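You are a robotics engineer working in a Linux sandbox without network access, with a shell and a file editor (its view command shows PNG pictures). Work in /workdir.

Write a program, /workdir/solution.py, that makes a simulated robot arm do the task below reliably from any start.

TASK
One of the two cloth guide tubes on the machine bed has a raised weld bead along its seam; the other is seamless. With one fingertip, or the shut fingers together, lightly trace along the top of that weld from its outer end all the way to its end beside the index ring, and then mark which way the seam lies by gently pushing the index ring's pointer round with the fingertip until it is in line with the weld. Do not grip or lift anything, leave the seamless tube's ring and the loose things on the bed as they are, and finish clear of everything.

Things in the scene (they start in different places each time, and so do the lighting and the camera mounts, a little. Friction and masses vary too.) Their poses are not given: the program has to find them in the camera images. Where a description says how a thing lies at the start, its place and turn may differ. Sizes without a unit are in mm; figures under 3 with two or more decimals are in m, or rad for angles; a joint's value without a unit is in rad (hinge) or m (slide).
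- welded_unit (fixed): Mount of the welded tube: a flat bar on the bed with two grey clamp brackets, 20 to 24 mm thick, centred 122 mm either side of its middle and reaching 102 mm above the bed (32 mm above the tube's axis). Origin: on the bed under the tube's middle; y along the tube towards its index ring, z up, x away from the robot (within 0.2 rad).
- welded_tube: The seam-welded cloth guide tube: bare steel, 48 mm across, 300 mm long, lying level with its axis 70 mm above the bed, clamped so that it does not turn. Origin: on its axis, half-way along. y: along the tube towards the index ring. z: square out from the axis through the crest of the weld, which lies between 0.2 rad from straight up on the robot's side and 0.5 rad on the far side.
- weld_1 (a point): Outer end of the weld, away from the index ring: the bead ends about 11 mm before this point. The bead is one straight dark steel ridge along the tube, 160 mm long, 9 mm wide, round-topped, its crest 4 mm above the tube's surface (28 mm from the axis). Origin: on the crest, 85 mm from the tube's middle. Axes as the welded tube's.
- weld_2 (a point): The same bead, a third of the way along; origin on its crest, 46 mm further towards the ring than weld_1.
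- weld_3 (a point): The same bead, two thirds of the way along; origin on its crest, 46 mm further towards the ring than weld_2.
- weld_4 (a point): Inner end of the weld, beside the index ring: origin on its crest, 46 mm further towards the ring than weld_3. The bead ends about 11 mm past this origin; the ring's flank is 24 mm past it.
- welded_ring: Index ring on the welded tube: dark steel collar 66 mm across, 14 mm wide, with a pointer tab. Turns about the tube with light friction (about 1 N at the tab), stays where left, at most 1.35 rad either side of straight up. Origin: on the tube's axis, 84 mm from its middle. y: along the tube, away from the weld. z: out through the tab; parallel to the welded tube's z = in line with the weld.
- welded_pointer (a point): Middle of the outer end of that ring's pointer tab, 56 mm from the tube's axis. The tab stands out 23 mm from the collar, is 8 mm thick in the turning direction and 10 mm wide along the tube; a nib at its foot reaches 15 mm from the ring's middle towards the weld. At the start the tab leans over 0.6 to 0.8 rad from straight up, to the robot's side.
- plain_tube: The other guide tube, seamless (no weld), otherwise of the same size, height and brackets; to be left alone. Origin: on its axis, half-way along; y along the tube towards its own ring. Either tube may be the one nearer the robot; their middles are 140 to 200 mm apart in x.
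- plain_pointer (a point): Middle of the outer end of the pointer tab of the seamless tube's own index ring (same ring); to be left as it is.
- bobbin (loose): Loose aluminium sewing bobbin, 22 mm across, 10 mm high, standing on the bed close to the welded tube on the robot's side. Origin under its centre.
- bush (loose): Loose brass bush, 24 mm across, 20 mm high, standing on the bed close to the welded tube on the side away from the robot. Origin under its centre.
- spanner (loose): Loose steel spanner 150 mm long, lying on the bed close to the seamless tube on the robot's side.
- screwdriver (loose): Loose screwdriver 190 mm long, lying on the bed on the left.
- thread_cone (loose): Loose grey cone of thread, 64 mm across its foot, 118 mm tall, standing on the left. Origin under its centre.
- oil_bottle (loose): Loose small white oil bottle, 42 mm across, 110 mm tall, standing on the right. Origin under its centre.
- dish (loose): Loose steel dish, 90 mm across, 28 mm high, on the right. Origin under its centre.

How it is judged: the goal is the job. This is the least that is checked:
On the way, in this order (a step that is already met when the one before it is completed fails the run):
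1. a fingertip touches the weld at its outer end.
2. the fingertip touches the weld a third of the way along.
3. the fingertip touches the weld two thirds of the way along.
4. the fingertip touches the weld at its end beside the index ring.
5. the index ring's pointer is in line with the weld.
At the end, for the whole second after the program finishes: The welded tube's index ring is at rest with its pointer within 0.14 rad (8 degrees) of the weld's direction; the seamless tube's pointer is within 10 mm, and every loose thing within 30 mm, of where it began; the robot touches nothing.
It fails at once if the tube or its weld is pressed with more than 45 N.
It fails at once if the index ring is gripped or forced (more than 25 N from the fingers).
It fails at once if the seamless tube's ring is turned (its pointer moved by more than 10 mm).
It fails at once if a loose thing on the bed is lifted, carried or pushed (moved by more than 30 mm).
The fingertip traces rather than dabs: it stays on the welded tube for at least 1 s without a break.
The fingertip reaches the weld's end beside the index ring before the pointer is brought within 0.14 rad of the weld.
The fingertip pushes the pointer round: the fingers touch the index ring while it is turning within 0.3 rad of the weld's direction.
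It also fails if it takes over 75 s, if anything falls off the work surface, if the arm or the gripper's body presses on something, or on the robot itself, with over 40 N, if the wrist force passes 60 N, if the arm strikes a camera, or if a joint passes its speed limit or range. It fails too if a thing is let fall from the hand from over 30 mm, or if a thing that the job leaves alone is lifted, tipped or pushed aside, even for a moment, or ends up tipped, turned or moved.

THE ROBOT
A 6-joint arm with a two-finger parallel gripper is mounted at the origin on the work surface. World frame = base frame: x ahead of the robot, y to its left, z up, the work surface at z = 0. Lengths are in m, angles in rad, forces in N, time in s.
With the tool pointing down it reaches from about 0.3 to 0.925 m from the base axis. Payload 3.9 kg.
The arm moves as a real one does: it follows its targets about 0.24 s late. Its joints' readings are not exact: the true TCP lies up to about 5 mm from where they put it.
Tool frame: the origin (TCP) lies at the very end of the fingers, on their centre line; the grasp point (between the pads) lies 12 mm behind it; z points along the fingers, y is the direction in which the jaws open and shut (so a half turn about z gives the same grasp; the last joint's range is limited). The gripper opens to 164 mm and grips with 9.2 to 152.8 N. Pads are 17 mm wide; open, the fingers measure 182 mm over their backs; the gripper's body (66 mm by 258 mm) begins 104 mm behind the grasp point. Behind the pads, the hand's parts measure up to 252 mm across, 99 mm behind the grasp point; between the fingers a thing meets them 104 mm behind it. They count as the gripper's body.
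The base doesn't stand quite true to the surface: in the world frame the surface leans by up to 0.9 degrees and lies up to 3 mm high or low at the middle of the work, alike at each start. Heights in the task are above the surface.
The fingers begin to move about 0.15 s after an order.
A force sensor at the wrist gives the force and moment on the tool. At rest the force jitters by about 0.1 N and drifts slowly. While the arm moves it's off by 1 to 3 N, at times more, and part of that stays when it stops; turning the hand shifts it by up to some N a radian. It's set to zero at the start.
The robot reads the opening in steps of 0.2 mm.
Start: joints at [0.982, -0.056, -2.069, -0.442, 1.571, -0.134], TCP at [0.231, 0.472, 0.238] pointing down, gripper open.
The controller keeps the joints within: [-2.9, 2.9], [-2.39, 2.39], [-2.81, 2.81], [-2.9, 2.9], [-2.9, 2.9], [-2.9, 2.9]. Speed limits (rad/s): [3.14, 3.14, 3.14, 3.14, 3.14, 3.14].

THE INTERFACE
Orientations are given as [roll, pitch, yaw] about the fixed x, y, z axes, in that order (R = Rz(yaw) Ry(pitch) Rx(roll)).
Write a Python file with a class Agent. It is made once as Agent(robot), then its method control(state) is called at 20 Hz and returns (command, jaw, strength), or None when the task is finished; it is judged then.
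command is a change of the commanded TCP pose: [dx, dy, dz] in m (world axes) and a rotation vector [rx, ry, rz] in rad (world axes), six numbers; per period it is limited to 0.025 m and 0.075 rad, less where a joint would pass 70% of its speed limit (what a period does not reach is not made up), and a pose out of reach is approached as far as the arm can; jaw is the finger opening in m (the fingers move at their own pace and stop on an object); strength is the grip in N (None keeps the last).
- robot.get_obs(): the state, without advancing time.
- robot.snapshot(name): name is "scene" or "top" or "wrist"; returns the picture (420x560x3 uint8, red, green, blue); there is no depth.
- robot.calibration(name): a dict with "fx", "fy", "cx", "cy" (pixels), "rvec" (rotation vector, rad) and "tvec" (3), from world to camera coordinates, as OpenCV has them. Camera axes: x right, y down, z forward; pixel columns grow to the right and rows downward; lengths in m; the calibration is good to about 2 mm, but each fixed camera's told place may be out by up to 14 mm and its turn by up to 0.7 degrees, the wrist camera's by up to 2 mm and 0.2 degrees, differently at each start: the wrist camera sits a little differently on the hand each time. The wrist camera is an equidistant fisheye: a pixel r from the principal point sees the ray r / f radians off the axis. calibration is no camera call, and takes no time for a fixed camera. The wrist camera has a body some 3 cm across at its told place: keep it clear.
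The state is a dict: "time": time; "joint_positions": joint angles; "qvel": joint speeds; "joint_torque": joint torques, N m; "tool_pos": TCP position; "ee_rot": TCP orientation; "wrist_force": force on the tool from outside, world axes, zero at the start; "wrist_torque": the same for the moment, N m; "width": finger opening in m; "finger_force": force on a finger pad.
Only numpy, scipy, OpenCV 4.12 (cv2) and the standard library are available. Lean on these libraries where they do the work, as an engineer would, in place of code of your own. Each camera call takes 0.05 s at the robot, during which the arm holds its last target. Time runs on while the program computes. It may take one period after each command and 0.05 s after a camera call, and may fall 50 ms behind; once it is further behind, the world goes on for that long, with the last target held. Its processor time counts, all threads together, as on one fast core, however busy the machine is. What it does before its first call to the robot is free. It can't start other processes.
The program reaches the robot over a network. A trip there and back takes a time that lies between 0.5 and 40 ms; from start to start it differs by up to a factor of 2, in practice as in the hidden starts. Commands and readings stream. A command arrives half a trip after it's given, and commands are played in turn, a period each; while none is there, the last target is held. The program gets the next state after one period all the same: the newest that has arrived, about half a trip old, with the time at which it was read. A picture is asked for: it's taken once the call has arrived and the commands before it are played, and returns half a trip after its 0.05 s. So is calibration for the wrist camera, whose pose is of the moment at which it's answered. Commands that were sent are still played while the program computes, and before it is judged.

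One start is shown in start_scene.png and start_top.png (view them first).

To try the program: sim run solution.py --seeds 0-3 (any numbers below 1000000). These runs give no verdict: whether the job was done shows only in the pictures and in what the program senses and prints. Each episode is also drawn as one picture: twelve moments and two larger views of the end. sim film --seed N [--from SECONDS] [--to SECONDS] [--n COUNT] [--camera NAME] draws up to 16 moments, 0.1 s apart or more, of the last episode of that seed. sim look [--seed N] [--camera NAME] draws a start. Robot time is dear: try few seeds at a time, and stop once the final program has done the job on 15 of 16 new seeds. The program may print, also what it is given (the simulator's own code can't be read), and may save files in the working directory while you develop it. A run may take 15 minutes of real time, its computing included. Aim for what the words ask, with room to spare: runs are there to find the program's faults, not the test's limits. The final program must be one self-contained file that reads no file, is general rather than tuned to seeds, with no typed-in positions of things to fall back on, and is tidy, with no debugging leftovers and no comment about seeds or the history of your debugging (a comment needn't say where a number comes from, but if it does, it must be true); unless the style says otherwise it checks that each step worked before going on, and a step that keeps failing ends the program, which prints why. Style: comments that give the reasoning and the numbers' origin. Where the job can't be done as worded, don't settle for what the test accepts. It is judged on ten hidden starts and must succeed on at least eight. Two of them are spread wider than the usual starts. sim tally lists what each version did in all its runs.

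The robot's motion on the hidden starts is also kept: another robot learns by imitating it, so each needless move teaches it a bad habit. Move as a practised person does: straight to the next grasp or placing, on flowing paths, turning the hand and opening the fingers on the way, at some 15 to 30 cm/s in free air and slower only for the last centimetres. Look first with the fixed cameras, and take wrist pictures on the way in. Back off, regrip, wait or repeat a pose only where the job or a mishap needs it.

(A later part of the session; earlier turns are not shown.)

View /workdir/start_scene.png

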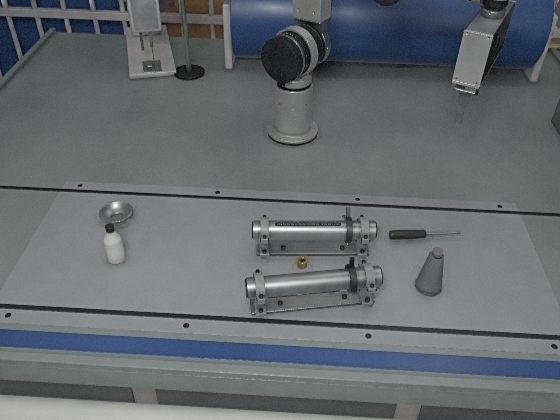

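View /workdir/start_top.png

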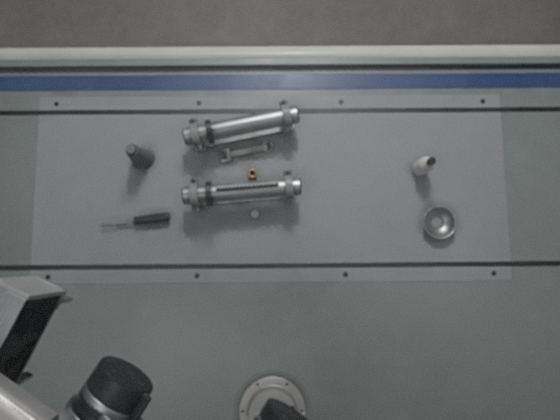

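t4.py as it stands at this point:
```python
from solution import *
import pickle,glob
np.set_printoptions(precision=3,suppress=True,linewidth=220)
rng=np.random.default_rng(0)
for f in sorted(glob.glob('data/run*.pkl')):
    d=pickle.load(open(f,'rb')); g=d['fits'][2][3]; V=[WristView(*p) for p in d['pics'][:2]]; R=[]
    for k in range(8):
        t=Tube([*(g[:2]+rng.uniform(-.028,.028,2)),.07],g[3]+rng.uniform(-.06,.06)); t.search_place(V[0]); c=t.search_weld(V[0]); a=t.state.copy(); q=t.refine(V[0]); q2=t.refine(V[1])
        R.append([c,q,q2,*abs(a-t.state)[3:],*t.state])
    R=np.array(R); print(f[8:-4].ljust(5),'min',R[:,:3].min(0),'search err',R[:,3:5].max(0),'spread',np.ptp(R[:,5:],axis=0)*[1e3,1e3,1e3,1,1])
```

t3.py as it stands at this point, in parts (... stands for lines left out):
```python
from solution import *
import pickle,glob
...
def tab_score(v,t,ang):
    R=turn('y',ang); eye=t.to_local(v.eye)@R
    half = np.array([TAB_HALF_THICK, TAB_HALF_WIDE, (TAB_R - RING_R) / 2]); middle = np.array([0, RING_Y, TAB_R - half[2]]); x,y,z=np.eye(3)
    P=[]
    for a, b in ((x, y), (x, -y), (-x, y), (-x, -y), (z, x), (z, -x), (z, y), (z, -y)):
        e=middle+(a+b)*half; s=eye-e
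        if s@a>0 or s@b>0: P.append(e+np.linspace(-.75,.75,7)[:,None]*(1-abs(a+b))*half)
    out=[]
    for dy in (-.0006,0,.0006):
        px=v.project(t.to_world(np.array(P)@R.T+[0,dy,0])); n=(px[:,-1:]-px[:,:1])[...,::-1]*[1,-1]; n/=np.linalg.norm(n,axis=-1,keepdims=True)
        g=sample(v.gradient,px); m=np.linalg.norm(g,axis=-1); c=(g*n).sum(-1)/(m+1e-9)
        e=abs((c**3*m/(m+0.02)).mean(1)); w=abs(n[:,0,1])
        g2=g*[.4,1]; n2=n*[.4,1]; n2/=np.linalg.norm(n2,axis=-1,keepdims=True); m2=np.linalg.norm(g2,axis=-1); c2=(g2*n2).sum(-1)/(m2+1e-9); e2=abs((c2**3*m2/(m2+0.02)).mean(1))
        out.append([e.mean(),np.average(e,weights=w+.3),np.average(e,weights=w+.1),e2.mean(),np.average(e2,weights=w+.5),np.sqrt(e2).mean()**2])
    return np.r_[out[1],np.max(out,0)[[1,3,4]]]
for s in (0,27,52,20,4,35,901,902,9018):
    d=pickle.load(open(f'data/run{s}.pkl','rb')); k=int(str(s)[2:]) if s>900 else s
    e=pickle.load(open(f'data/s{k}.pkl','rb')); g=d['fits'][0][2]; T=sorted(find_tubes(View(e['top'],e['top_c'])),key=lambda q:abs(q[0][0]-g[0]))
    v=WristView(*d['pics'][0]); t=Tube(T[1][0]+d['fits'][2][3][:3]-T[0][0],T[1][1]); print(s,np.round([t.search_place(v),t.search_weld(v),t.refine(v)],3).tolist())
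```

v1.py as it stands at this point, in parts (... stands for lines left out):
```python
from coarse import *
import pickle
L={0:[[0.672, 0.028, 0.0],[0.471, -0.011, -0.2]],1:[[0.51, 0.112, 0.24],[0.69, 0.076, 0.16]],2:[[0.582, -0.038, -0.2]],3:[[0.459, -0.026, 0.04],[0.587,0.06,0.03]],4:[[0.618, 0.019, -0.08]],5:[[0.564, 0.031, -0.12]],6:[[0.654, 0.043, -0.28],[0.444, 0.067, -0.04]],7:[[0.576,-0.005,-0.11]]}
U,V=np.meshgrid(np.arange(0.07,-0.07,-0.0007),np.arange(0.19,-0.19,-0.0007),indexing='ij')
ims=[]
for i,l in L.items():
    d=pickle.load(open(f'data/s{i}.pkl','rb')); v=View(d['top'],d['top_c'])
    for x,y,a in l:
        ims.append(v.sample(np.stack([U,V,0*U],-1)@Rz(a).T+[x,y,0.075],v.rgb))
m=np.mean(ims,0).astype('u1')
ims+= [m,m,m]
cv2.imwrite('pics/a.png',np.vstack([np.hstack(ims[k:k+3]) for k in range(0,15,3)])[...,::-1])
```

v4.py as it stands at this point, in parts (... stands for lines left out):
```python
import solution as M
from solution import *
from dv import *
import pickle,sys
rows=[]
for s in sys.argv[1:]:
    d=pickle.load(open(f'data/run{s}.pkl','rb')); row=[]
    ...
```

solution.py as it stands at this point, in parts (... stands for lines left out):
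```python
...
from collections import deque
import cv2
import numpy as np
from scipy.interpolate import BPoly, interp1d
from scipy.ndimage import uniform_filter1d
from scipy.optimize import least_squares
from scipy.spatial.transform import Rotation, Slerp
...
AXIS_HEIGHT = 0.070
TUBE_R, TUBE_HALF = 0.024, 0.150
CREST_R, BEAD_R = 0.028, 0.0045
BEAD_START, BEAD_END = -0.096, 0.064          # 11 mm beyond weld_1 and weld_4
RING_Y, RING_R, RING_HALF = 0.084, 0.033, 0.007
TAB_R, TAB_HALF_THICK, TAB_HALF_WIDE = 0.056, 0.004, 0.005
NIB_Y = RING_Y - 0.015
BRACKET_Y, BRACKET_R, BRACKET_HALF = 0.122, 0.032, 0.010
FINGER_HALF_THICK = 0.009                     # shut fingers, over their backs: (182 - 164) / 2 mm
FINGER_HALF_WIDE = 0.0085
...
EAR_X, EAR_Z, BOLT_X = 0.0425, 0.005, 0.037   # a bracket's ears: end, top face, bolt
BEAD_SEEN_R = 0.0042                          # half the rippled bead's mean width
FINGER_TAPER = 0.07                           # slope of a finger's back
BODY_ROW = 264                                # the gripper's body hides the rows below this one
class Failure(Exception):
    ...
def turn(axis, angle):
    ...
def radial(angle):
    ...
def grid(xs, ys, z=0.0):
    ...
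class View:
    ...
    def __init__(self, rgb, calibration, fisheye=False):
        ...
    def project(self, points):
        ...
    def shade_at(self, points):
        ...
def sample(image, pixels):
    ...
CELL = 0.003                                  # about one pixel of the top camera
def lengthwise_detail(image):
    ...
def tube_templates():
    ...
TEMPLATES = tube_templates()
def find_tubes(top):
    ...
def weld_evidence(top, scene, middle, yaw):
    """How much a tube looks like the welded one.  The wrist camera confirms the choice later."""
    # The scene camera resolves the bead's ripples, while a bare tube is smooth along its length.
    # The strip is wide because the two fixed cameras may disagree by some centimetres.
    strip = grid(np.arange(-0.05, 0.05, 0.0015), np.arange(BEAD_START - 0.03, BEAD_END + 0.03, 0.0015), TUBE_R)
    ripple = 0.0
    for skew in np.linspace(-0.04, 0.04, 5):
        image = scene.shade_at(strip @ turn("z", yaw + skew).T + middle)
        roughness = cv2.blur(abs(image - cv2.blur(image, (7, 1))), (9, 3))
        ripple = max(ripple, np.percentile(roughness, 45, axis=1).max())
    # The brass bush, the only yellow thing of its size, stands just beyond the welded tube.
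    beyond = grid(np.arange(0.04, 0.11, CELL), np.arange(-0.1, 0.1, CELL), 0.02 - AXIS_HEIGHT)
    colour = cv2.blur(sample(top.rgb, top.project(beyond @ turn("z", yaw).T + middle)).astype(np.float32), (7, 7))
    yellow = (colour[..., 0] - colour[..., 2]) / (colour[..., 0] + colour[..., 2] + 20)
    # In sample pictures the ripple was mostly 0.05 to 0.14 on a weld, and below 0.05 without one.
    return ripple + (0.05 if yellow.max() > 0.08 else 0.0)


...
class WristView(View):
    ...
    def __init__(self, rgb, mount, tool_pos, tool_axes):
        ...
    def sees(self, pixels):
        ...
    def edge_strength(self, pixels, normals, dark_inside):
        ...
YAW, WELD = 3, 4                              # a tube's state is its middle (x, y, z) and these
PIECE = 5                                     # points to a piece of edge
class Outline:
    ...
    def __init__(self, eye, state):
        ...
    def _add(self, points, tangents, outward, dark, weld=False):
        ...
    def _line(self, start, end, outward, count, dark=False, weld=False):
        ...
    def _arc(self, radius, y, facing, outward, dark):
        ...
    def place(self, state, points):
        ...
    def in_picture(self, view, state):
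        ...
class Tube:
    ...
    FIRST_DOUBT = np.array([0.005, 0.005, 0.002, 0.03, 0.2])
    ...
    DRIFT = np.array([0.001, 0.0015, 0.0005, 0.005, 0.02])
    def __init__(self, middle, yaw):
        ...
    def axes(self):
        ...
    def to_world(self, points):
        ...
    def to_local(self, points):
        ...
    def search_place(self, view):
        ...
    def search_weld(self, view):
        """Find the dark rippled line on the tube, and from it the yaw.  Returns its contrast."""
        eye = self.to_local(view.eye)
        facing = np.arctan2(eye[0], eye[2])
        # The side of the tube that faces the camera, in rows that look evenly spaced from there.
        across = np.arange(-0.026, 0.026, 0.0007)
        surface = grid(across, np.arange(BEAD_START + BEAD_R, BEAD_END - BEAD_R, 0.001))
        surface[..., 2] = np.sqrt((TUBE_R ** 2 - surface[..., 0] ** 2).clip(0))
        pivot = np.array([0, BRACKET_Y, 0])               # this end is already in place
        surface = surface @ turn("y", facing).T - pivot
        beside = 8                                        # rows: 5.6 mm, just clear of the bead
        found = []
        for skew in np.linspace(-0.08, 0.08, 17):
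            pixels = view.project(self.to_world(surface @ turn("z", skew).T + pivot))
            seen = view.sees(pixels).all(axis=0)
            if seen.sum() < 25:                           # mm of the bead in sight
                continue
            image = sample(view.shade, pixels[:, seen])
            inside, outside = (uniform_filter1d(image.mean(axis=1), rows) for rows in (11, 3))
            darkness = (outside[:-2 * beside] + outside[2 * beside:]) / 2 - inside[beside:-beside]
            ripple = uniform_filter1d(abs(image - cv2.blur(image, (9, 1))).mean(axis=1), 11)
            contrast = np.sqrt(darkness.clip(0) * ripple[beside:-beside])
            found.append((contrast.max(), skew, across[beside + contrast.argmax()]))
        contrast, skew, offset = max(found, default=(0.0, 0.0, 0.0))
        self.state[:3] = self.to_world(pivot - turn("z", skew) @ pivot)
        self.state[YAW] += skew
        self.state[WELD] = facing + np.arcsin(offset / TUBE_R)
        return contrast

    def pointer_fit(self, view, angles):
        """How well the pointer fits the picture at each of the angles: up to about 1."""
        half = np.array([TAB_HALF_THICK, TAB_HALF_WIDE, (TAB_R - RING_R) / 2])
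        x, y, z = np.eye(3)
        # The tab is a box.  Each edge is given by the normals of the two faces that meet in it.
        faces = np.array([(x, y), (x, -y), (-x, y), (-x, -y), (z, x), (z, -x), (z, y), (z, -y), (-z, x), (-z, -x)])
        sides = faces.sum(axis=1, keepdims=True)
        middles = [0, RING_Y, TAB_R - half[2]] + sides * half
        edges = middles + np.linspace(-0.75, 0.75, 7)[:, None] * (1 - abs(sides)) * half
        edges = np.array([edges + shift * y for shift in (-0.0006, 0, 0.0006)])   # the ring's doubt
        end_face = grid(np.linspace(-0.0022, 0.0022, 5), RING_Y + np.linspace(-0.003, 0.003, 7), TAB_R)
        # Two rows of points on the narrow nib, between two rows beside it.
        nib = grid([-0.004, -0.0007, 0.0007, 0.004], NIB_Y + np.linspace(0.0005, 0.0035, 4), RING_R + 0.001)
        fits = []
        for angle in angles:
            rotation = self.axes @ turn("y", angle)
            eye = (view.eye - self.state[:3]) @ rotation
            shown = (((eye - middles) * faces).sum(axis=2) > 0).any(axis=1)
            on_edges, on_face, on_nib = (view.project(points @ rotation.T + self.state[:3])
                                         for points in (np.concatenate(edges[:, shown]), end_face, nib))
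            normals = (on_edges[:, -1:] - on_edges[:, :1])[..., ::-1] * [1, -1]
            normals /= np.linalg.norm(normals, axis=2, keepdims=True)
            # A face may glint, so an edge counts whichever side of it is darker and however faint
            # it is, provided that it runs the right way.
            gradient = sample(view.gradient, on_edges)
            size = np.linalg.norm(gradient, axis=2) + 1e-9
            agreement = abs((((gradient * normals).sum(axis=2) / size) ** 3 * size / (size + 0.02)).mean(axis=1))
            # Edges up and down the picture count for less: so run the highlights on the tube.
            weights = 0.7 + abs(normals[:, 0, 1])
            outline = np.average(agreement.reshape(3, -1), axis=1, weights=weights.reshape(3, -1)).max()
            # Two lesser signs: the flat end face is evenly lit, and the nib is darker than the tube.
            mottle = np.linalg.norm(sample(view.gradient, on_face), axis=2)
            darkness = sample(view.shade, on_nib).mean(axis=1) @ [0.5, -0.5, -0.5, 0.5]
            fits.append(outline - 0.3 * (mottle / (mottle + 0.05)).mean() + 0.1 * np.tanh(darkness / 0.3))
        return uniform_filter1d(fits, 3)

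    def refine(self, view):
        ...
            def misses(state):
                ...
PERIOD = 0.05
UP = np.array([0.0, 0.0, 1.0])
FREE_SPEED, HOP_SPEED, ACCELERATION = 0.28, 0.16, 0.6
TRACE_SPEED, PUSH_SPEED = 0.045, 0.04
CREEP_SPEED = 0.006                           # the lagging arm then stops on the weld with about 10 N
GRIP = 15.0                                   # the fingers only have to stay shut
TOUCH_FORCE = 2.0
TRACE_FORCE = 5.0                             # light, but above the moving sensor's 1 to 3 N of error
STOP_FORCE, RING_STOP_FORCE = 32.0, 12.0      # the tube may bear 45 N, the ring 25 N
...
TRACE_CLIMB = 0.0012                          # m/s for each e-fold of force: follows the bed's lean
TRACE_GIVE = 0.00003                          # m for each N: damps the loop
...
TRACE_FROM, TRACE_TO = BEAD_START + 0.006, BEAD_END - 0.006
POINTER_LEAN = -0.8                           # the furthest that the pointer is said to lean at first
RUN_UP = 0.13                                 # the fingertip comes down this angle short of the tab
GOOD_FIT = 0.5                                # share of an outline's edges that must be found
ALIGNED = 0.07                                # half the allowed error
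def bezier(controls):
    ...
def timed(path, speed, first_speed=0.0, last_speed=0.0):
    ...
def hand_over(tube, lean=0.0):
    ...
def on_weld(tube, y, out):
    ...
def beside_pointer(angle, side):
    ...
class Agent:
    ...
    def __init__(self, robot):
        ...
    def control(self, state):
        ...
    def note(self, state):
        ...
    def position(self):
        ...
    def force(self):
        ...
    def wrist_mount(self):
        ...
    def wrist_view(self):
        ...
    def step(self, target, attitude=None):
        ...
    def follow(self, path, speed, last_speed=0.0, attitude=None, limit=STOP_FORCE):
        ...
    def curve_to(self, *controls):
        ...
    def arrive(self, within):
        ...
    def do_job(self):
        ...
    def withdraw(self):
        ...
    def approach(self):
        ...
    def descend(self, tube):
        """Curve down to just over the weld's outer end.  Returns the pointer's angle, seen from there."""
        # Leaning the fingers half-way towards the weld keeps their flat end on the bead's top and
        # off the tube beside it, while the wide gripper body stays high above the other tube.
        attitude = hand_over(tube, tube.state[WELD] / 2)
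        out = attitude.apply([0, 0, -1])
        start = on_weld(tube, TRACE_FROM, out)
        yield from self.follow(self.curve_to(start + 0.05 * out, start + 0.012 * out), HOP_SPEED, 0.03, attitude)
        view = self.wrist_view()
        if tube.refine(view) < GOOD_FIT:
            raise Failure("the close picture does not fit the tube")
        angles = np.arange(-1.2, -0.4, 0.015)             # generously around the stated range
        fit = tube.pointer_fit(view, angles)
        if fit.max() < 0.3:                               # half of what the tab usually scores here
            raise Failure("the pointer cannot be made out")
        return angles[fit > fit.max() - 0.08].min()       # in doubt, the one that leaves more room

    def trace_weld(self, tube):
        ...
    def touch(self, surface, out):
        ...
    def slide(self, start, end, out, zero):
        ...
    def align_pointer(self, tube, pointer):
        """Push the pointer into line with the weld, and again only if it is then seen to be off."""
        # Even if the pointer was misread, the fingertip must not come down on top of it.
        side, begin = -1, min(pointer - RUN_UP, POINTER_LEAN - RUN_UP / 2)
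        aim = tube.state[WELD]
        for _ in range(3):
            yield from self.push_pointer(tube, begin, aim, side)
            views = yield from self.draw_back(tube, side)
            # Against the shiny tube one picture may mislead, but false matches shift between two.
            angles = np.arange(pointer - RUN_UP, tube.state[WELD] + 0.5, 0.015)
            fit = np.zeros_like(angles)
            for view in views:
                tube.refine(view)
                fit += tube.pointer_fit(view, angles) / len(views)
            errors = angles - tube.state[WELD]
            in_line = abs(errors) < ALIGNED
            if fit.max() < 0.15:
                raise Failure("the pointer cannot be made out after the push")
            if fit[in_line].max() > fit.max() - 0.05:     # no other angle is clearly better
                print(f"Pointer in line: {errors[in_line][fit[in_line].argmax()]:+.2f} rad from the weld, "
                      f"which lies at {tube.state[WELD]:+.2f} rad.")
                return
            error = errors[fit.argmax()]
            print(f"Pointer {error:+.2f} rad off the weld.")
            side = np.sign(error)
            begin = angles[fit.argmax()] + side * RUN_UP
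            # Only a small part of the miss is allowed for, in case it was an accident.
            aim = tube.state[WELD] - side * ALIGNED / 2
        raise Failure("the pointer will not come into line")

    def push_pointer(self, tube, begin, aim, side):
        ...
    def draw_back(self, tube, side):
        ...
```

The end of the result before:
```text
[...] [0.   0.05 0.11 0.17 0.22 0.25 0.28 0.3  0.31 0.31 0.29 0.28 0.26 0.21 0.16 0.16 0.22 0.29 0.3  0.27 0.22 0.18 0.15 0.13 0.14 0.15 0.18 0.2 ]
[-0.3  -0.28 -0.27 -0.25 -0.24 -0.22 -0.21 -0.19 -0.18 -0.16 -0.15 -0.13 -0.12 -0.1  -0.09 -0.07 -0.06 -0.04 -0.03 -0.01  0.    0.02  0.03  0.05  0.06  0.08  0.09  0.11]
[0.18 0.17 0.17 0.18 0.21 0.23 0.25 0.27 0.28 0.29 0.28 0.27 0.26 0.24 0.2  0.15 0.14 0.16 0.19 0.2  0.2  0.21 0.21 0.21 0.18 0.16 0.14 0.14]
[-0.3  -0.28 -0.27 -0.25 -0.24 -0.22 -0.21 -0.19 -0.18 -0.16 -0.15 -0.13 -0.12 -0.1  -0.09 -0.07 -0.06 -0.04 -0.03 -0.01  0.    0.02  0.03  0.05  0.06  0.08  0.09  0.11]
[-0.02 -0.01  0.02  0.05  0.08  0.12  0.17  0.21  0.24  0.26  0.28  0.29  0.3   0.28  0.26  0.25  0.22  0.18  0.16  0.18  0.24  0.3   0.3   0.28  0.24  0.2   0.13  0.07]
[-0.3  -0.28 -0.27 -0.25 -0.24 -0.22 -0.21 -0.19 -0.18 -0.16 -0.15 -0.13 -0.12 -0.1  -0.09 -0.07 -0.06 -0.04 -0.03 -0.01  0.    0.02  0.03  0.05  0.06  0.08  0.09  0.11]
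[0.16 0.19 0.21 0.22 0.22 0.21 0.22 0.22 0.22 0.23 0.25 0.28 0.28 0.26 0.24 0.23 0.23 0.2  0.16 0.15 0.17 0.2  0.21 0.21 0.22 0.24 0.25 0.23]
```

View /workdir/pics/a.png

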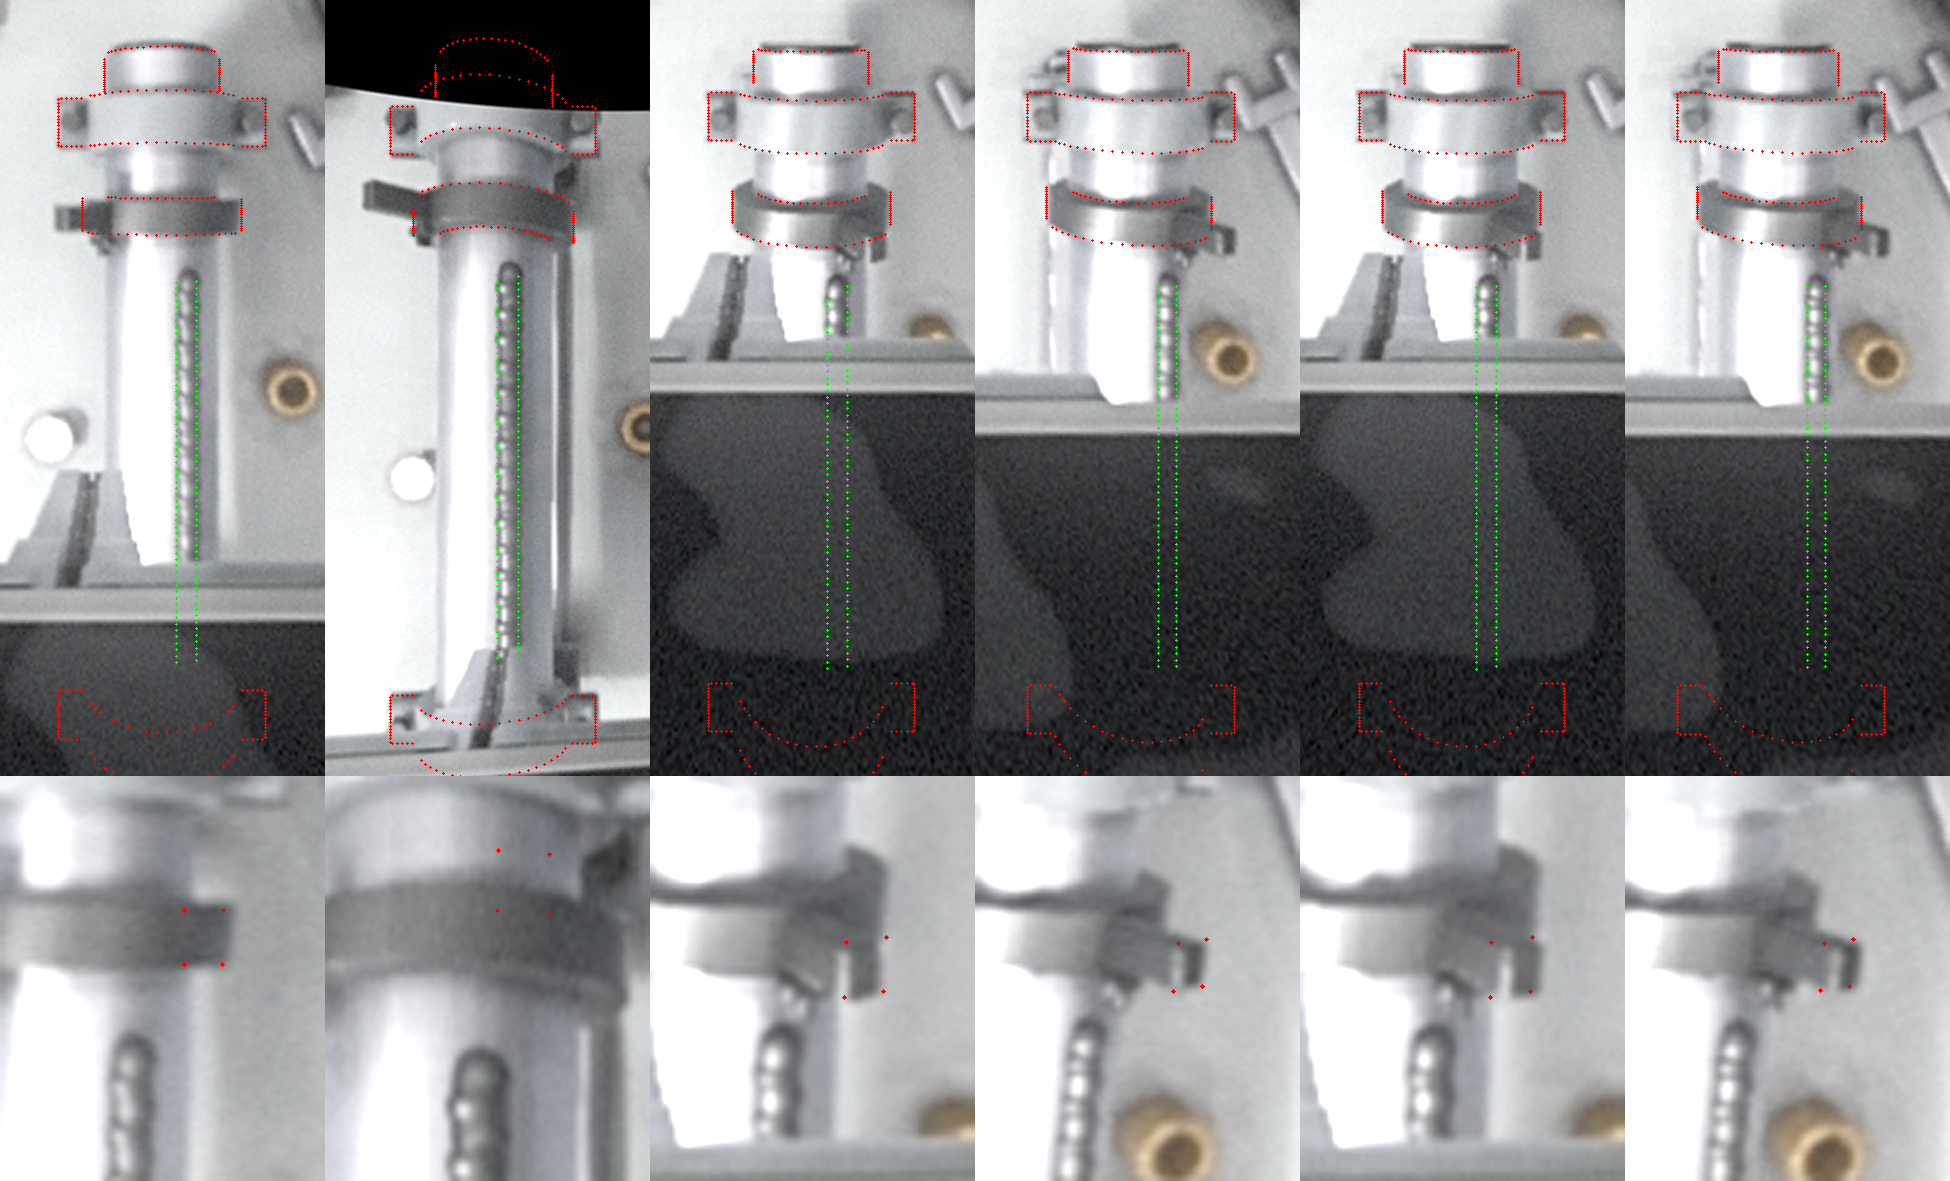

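```bash
cd /workdir; python3 - <<'E'
from solution import *
import pickle
for s in (8100,8103,203):
    d=pickle.load(open(f'data/run{s}.pkl','rb')); F=[f for f in d['fits'] if f[0]=='pointer_fit'][1:]
    for k in (0,2):
        fit=(F[k][4][1]+F[k+1][4][1])/2; e=F[k][4][0]-F[k+1][3][4]; print(s,k,'best %.2f at %.2f; lead over in-line %.2f, over tight in-line %.2f'%(fit.max(),e[fit.argmax()],fit.max()-fit[abs(e)<.07].max(),fit.max()-fit[abs(e)<.05].max()))
Y=[]
for i in [*range(7),*range(10,60)]:
    d=pickle.load(open(f'data/s{i}.pkl','rb')); top=View(d['top'],d['top_c']); y=[]
    for middle,yaw in find_tubes(top):
        beyond = grid(np.arange(0.04, 0.11, CELL), np.arange(-0.1, 0.1, CELL), 0.02 - AXIS_HEIGHT)
        colour = cv2.blur(sample(top.rgb, top.project(beyond @ turn("z", yaw).T + middle)).astype(np.float32), (7, 7))
        w=(colour[..., 0] - colour[..., 2]) / (colour[..., 0] + colour[..., 2] + 20); y.append(w.max()-np.median(w))
    Y.append(sorted(y))
Y=np.array(Y); print(np.sort(Y[:,0])[-6:],np.sort(Y[:,1])[:6])
s=open('vision.py').read()
a="            inside, outside = (uniform_filter1d(image.mean(axis=1), rows) for rows in (11, 3))\n"
assert a in s
s=s.replace(a,"            dull = cv2.erode(image, np.ones((1, 9)))      # without the glint on each ripple\n"+a.replace("image.mean","dull.mean"))
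open('vision.py','w').write(s)
E
cat vision.py motion.py > solution.py; OMP_NUM_THREADS=1 python3 t4.py; OMP_NUM_THREADS=1 python3 t3.py; python3 - <<'E'
from solution import *
import pickle
d=pickle.load(open('data/run8103.pkl','rb')); g=d['fits'][0][2]; t=Tube(g[:3],g[3]); v=WristView(*d['pics'][0]); t.search_place(v); print('plain from above',t.search_weld(v),t.refine(v))
E
```

```text
8100 0 best 0.33 at -0.14; lead over in-line 0.17, over tight in-line 0.17
8100 2 best 0.32 at 0.01; lead over in-line 0.00, over tight in-line 0.00
8103 0 best 0.41 at 0.21; lead over in-line 0.18, over tight in-line 0.18
8103 2 best 0.36 at -0.01; lead over in-line 0.00, over tight in-line 0.00
203 0 best 0.30 at -0.16; lead over in-line 0.05, over tight in-line 0.05
203 2 best 0.29 at -0.12; lead over in-line 0.03, over tight in-line 0.03
[0.01386019 0.01426038 0.03379636 0.0555596  0.1103473  0.12417443] [0.07797543 0.09497739 0.09627283 0.10193354 0.11738916 0.120427  ]
0     min [0.235 0.976 0.885] search err [0.017 0.087] spread [0.089 0.107 0.187 0.001 0.004]
100   min [0.141 0.952 0.963] search err [0.013 0.087] spread [0.089 0.021 0.151 0.    0.004]
101   min [0.273 0.952 0.929] search err [0.008 0.047] spread [0.066 0.036 0.103 0.    0.003]
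102   min [0.237 0.881 0.929] search err [0.02  0.059] spread [0.088 0.167 0.346 0.001 0.004]
103   min [0.142 0.929 1.   ] search err [0.016 0.063] spread [0.179 0.057 0.146 0.002 0.007]
20    min [0.159 1.    1.   ] search err [0.006 0.071] spread [0.071 0.041 0.073 0.    0.003]
203   min [0.099 0.952 0.682] search err [0.01  0.081] spread [0.085 0.082 0.18  0.001 0.003]
27    min [0.235 0.952 0.885] search err [0.02  0.138] spread [0.692 1.24  2.999 0.002 0.01 ]
35    min [0.158 0.976 0.875] search err [0.017 0.123] spread [0.125 0.05  0.16  0.001 0.006]
4     min [0.112 0.976 1.   ] search err [0.035 0.129] spread [0.062 0.037 0.114 0.001 0.003]
52    min [0.255 0.976 0.926] search err [0.01  0.044] spread [0.113 0.161 0.438 0.001 0.006]
8100  min [0.134 0.952 0.962] search err [0.012 0.068] spread [0.032 0.049 0.067 0.    0.001]
8103  min [0.12  0.708 0.881] search err [0.01  0.187] spread [0.155 0.069 0.163 0.001 0.008]
901   min [0.171 0.952 0.923] search err [0.017 0.039] spread [0.032 0.045 0.112 0.    0.002]
9018  min [0.203 0.929 0.962] search err [0.019 0.046] spread [0.165 0.096 0.114 0.001 0.008]
902   min [0.197 0.952 1.   ] search err [0.022 0.078] spread [0.086 0.064 0.142 0.001 0.004]
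9027  min [0.233 0.952 0.917] search err [0.017 0.131] spread [0.146 0.091 0.276 0.001 0.009]
0 [0.536, 0.07, 0.943]
27 [0.499, 0.045, 0.542]
52 [0.568, 0.04, 0.952]
20 [0.467, 0.057, 0.905]
4 [0.485, 0.039, 0.905]
35 [0.3, 0.095, 0.489]
901 [0.493, 0.039, 0.857]
902 [0.0, 0.112, 0.5]
9018 [0.555, 0.0, 0.0]
plain from above 0.034376085 0.9523809523809523
```

```bash
cd /workdir; python3 - <<'E'
def rep(a,b):
    global s
    assert a in s,a
    s=s.replace(a,b)
s=open('vision.py').read()
rep("yellow.max() > 0.08","yellow.max() - np.median(yellow) > 0.07")
open('vision.py','w').write(s)
s=open('motion.py').read()
rep("""            if fit[in_line].max() > fit.max() - 0.05:     # no other angle is clearly better
""","""            # In sample pictures a glint gave a wrong angle a lead of about 0.05, a true miss 0.17.
            if fit[in_line].max() > fit.max() - 0.11:
""")
open('motion.py','w').write(s)
E
cat vision.py motion.py > solution.py; python3 -c "import solution" && sim run solution.py --seeds 300-307 | tee r2.txt
```

```text
seed 300: ran (14.83 s, 0.32 s of it while the program computed)
  peaks (forces smoothed over 0.04 s; joint_speed as a share of its limit): {'wrist_N': 11.53, 'joint_speed': 0.24}
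  printed:
    Traced 145 mm with 2.6 to 9.2 N (mean 6.3); longest gap 0 mm.
    Pointer in line: +0.01 rad from the weld, which lies at +0.15 rad.
seed 301: ran (14.16 s, 0.29 s of it while the program computed)
  peaks (forces smoothed over 0.04 s; joint_speed as a share of its limit): {'wrist_N': 7.77, 'joint_speed': 0.29}
  printed:
    Traced 145 mm with 3.3 to 6.5 N (mean 5.2); longest gap 0 mm.
    Pointer in line: -0.02 rad from the weld, which lies at +0.19 rad.
seed 302: ran (15.63 s, 0.23 s of it while the program computed)
  peaks (forces smoothed over 0.04 s; joint_speed as a share of its limit): {'wrist_N': 9.0, 'joint_speed': 0.25}
  printed:
    Traced 145 mm with 2.2 to 8.9 N (mean 5.8); longest gap 0 mm.
    Pointer in line: +0.02 rad from the weld, which lies at +0.45 rad.
seed 303: ran (15.04 s, 0.23 s of it while the program computed)
  peaks (forces smoothed over 0.04 s; joint_speed as a share of its limit): {'wrist_N': 10.94, 'joint_speed': 0.24}
  printed:
    Traced 145 mm with 4.2 to 9.9 N (mean 6.7); longest gap 0 mm.
    Pointer in line: +0.03 rad from the weld, which lies at -0.01 rad.
seed 304: ran (13.64 s, 0.17 s of it while the program computed)
  peaks (forces smoothed over 0.04 s; joint_speed as a share of its limit): {'wrist_N': 9.9, 'joint_speed': 0.31}
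  printed:
    Traced 146 mm with 2.7 to 8.1 N (mean 5.6); longest gap 0 mm.
    Pointer in line: -0.00 rad from the weld, which lies at -0.19 rad.
seed 305: ran (13.91 s, 0.24 s of it while the program computed)
  peaks (forces smoothed over 0.04 s; joint_speed as a share of its limit): {'wrist_N': 13.94, 'joint_speed': 0.28}
  printed:
    Traced 145 mm with 1.5 to 11.8 N (mean 6.2); longest gap 0 mm.
    Pointer in line: -0.01 rad from the weld, which lies at +0.31 rad.
seed 306: ran (14.67 s, 0.2 s of it while the program computed)
  peaks (forces smoothed over 0.04 s; joint_speed as a share of its limit): {'wrist_N': 12.4, 'joint_speed': 0.29}
  printed:
    Traced 145 mm with 5.3 to 10.6 N (mean 6.3); longest gap 0 mm.
    Pointer in line: +0.02 rad from the weld, which lies at +0.18 rad.
seed 307: ran (13.13 s, 0.21 s of it while the program computed)
  peaks (forces smoothed over 0.04 s; joint_speed as a share of its limit): {'wrist_N': 13.81, 'joint_speed': 0.31}
  printed:
    Traced 146 mm with 2.8 to 12.2 N (mean 5.9); longest gap 0 mm.
    Pointer in line: +0.03 rad from the weld, which lies at -0.19 rad.
seed 300 drawn, picture: /workdir/pics/film_48_300.png
seed 301 drawn, picture: /workdir/pics/film_48_301.png
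seed 302 drawn, picture: /workdir/pics/film_48_302.png
seed 303 drawn, picture: /workdir/pics/film_48_303.png
seed 304 drawn, picture: /workdir/pics/film_48_304.png
seed 305 drawn, picture: /workdir/pics/film_48_305.png
seed 306 drawn, picture: /workdir/pics/film_48_306.png
seed 307 drawn, picture: /workdir/pics/film_48_307.png
8 run
```

```bash
cd /workdir; sim run solution.py --seeds 308-315 | tee r3.txt; python3 - <<'E'
import cv2,numpy as np,re
L=[];T=[]
for s,f in re.findall(r'seed (\d+) drawn, picture: (\S+)',open('r2.txt').read()+open('r3.txt').read()):
    a=cv2.imread(f); z=cv2.convertScaleAbs(cv2.resize(a[830:950,340:460],None,fx=3.5,fy=3.5,interpolation=cv2.INTER_CUBIC),alpha=1.4); cv2.putText(z,s,(3,20),0,.7,(0,0,255),2); L.append(z)
cv2.imwrite('pics/a.png',np.vstack([np.hstack(L[k:k+4]) for k in range(0,16,4)]))
E
sim film --seed 302 --from 4 --to 13.5 --n 16 --camera wrist
```

View /workdir/pics/a.png

```text
seed 308: ran (14.92 s, 0.21 s of it while the program computed)
  peaks (forces smoothed over 0.04 s; joint_speed as a share of its limit): {'wrist_N': 8.07, 'joint_speed': 0.28}
  printed:
    Traced 145 mm with 3.3 to 7.3 N (mean 5.1); longest gap 0 mm.
    Pointer in line: -0.02 rad from the weld, which lies at +0.10 rad.
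seed 309: ran (13.77 s, 0.15 s of it while the program computed)
  peaks (forces smoothed over 0.04 s; joint_speed as a share of its limit): {'wrist_N': 12.26, 'joint_speed': 0.3}
  printed:
    Traced 146 mm with 3.1 to 10.1 N (mean 5.6); longest gap 0 mm.
    Pointer in line: -0.01 rad from the weld, which lies at -0.08 rad.
seed 310: ran (13.5 s, 0.28 s of it while the program computed)
  peaks (forces smoothed over 0.04 s; joint_speed as a share of its limit): {'wrist_N': 13.53, 'joint_speed': 0.3}
  printed:
    Traced 145 mm with 2.5 to 12.9 N (mean 5.8); longest gap 0 mm.
    Pointer in line: -0.03 rad from the weld, which lies at -0.21 rad.
seed 311: ran (13.44 s, 0.28 s of it while the program computed)
  peaks (forces smoothed over 0.04 s; joint_speed as a share of its limit): {'wrist_N': 11.07, 'joint_speed': 0.29}
  printed:
    Traced 145 mm with 3.0 to 8.8 N (mean 5.7); longest gap 0 mm.
    Pointer in line: -0.01 rad from the weld, which lies at -0.15 rad.
seed 312: ran (15.07 s, 0.24 s of it while the program computed)
  peaks (forces smoothed over 0.04 s; joint_speed as a share of its limit): {'wrist_N': 13.45, 'joint_speed': 0.23}
  printed:
    Traced 145 mm with 4.6 to 10.0 N (mean 7.0); longest gap 0 mm.
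    Pointer in line: +0.01 rad from the weld, which lies at +0.43 rad.
seed 313: ran (14.0 s, 0.13 s of it while the program computed)
  peaks (forces smoothed over 0.04 s; joint_speed as a share of its limit): {'wrist_N': 13.28, 'joint_speed': 0.29}
  printed:
    Traced 145 mm with 2.4 to 9.8 N (mean 6.1); longest gap 0 mm.
    Pointer in line: -0.04 rad from the weld, which lies at +0.21 rad.
seed 314: ran (14.5 s, 0.18 s of it while the program computed)
  peaks (forces smoothed over 0.04 s; joint_speed as a share of its limit): {'wrist_N': 11.85, 'joint_speed': 0.29}
  printed:
    Traced 145 mm with 2.4 to 9.2 N (mean 5.8); longest gap 0 mm.
    Pointer in line: -0.01 rad from the weld, which lies at +0.15 rad.
seed 315: ran (13.17 s, 0.15 s of it while the program computed)
  peaks (forces smoothed over 0.04 s; joint_speed as a share of its limit): {'wrist_N': 21.48, 'joint_speed': 0.28}
  printed:
    Traced 145 mm with 1.1 to 18.5 N (mean 7.2); longest gap 0 mm.
    Pointer in line: -0.01 rad from the weld, which lies at -0.06 rad.
seed 308 drawn, picture: /workdir/pics/film_56_308.png
seed 309 drawn, picture: /workdir/pics/film_56_309.png
seed 310 drawn, picture: /workdir/pics/film_56_310.png
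seed 311 drawn, picture: /workdir/pics/film_56_311.png
seed 312 drawn, picture: /workdir/pics/film_56_312.png
seed 313 drawn, picture: /workdir/pics/film_56_313.png
seed 314 drawn, picture: /workdir/pics/film_56_314.png
seed 315 drawn, picture: /workdir/pics/film_56_315.png
8 run
picture: /workdir/pics/part_0_302.png
```

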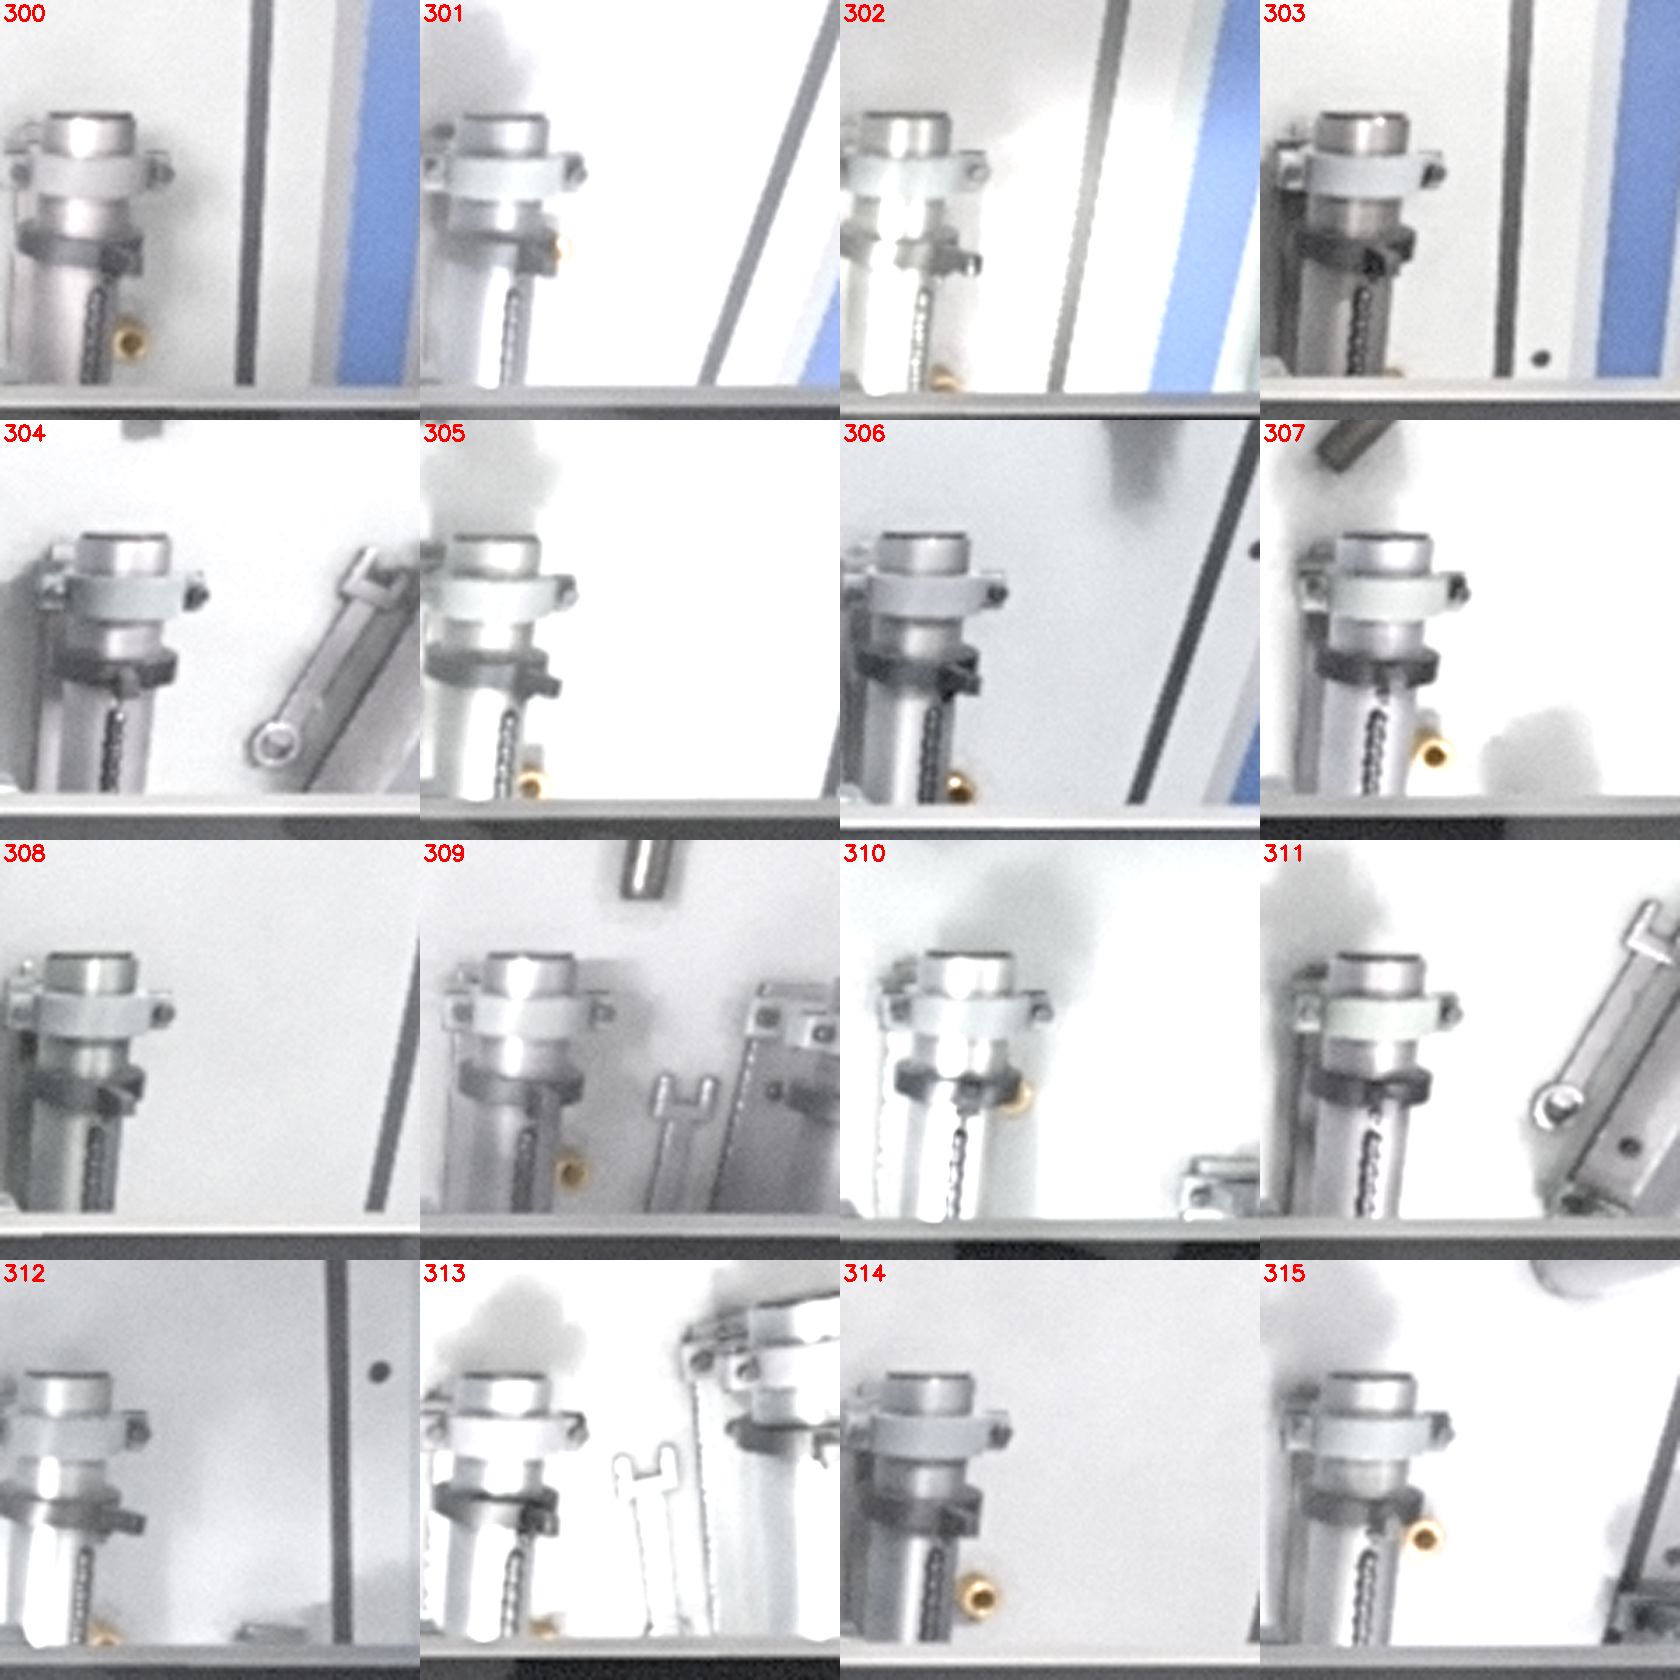

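View /workdir/pics/part_0_302.png

View /workdir/pics/film_56_315.png

```bash
cd /workdir; sim tally; grep -n -i "seed\|pickle\|open(" solution.py; sed -n '/^PERIOD/,/^ALIGNED/p' solution.py; wc -l solution.py
```

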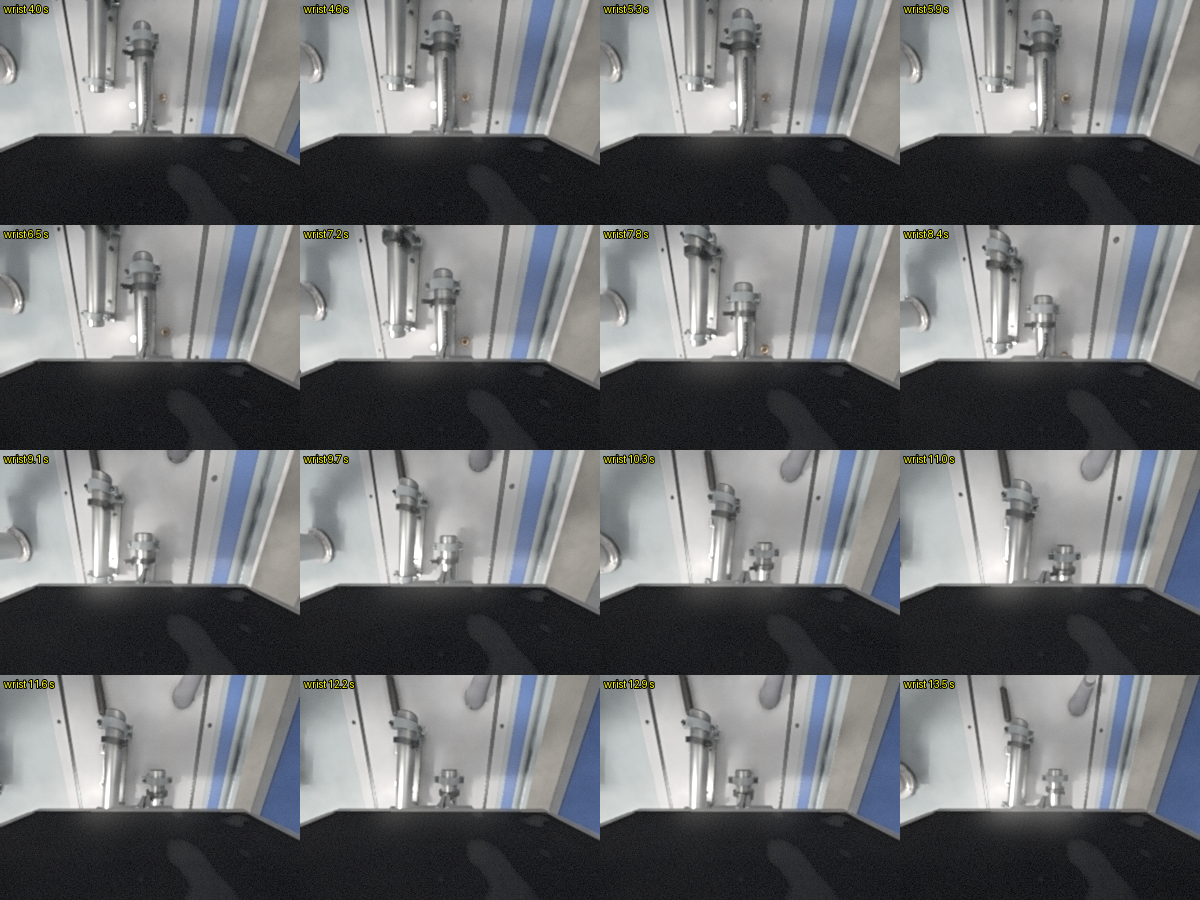

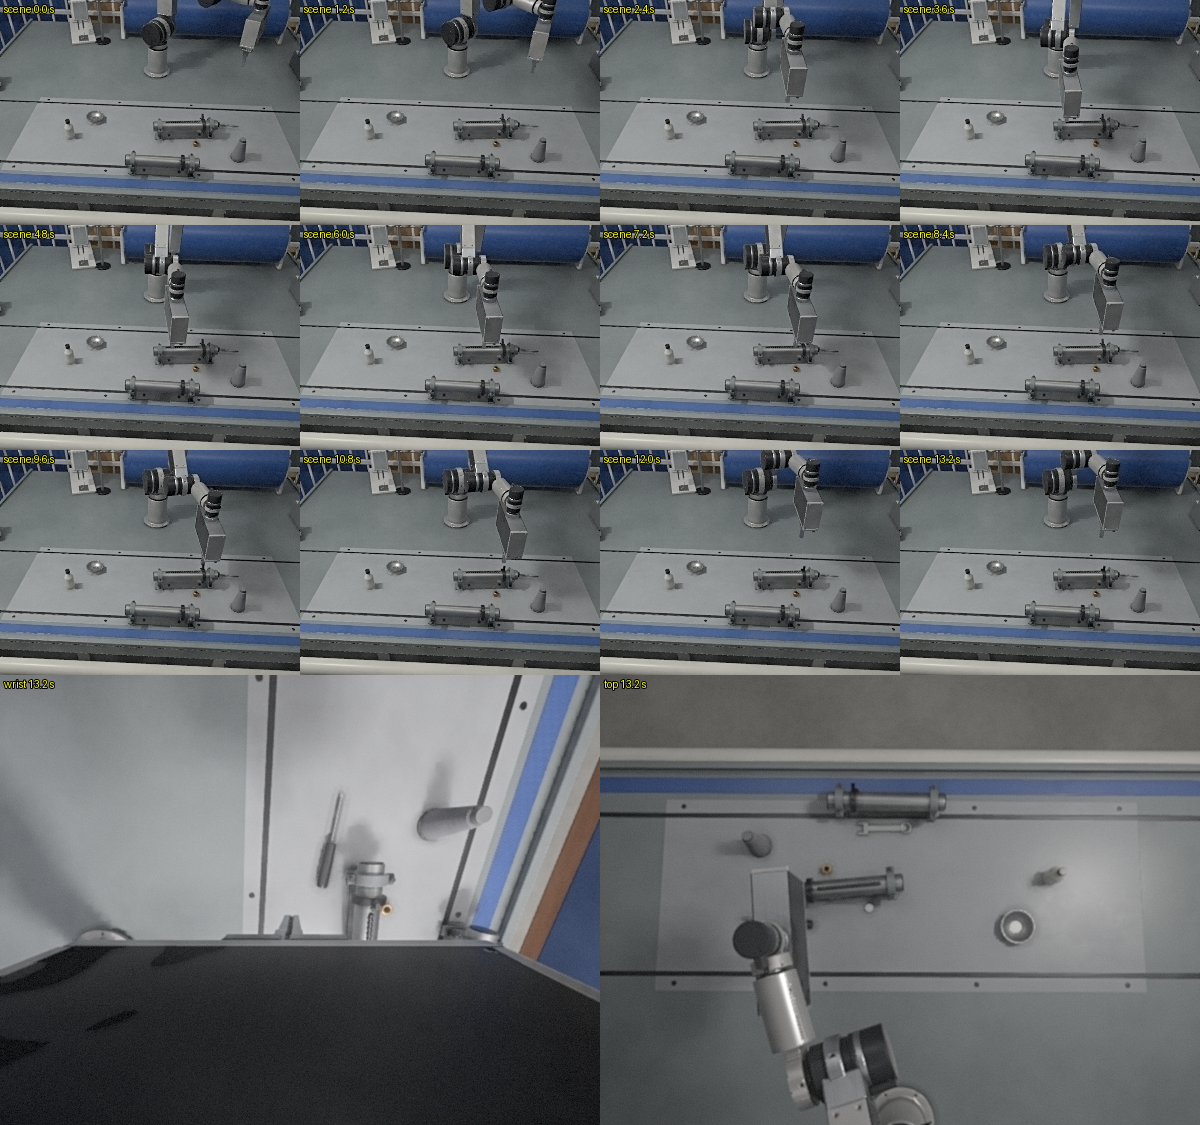

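```text
version 1, probe0.py: 8 runs, on seeds 0-7; peak wrist force 0 N, highest fall 0 mm, largest shift of a thing to be left alone 0 mm
version 2, probe1.py: 3 runs, on seeds 0-2; peak wrist force 2 N, highest fall 0 mm, largest shift of a thing to be left alone 0 mm
version 3, dev.py: 1 runs, on seeds 2; peak wrist force 15 N, highest fall 0 mm, largest shift of a thing to be left alone 0 mm
version 4, dev.py: 4 runs, on seeds 0-1,18,27; peak wrist force 68 N, highest fall 0 mm, largest shift of a thing to be left alone 0 mm
version 5, dev.py: 6 runs, on seeds 0,4,20,27,35,52; peak wrist force 0 N, highest fall 0 mm, largest shift of a thing to be left alone 0 mm
version 6, dev.py: 6 runs, on seeds 0,4,20,27,35,52; peak wrist force 15 N, highest fall 0 mm, largest shift of a thing to be left alone 0 mm
version 7, dev.py: 5 runs, on seeds 4,100-103; peak wrist force 18 N, highest fall 0 mm, largest shift of a thing to be left alone 0 mm
version 8, fault2.py: 1 runs, on seeds 100; peak wrist force 21 N, highest fall 0 mm, largest shift of a thing to be left alone 0 mm
version 9, fault1.py: 1 runs, on seeds 103; peak wrist force 12 N, highest fall 0 mm, largest shift of a thing to be left alone 0 mm
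version 10, solution.py: 4 runs, on seeds 200-203; peak wrist force 14 N, highest fall 0 mm, largest shift of a thing to be left alone 0 mm
version 11, dev.py: 1 runs, on seeds 203; peak wrist force 12 N, highest fall 0 mm, largest shift of a thing to be left alone 0 mm
version 12, solution.py as it stands: 16 runs, on seeds 300-315; peak wrist force 22 N, highest fall 0 mm, largest shift of a thing to be left alone 0 mm
PERIOD = 0.05
UP = np.array([0.0, 0.0, 1.0])
FREE_SPEED, HOP_SPEED, ACCELERATION = 0.28, 0.16, 0.6
TRACE_SPEED, PUSH_SPEED = 0.045, 0.04
CREEP_SPEED = 0.006                           # the lagging arm then stops on the weld with about 10 N
GRIP = 15.0                                   # the fingers only have to stay shut
TOUCH_FORCE = 2.0
TRACE_FORCE = 5.0                             # light, but above the moving sensor's 1 to 3 N of error
STOP_FORCE, RING_STOP_FORCE = 32.0, 12.0      # the tube may bear 45 N, the ring 25 N
# The arm lags and is stiff, some 10 N/mm near its base, so the force loop has to be gentle.
TRACE_CLIMB = 0.0012                          # m/s for each e-fold of force: follows the bed's lean
TRACE_GIVE = 0.00003                          # m for each N: damps the loop
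# At these two places the fingertip covers the bead's ends, yet clears the bracket and the nib.
TRACE_FROM, TRACE_TO = BEAD_START + 0.006, BEAD_END - 0.006
POINTER_LEAN = -0.8                           # the furthest that the pointer is said to lean at first
RUN_UP = 0.13                                 # the fingertip comes down this angle short of the tab
GOOD_FIT = 0.5                                # share of an outline's edges that must be found
ALIGNED = 0.07                                # half the allowed error
680 solution.py
```

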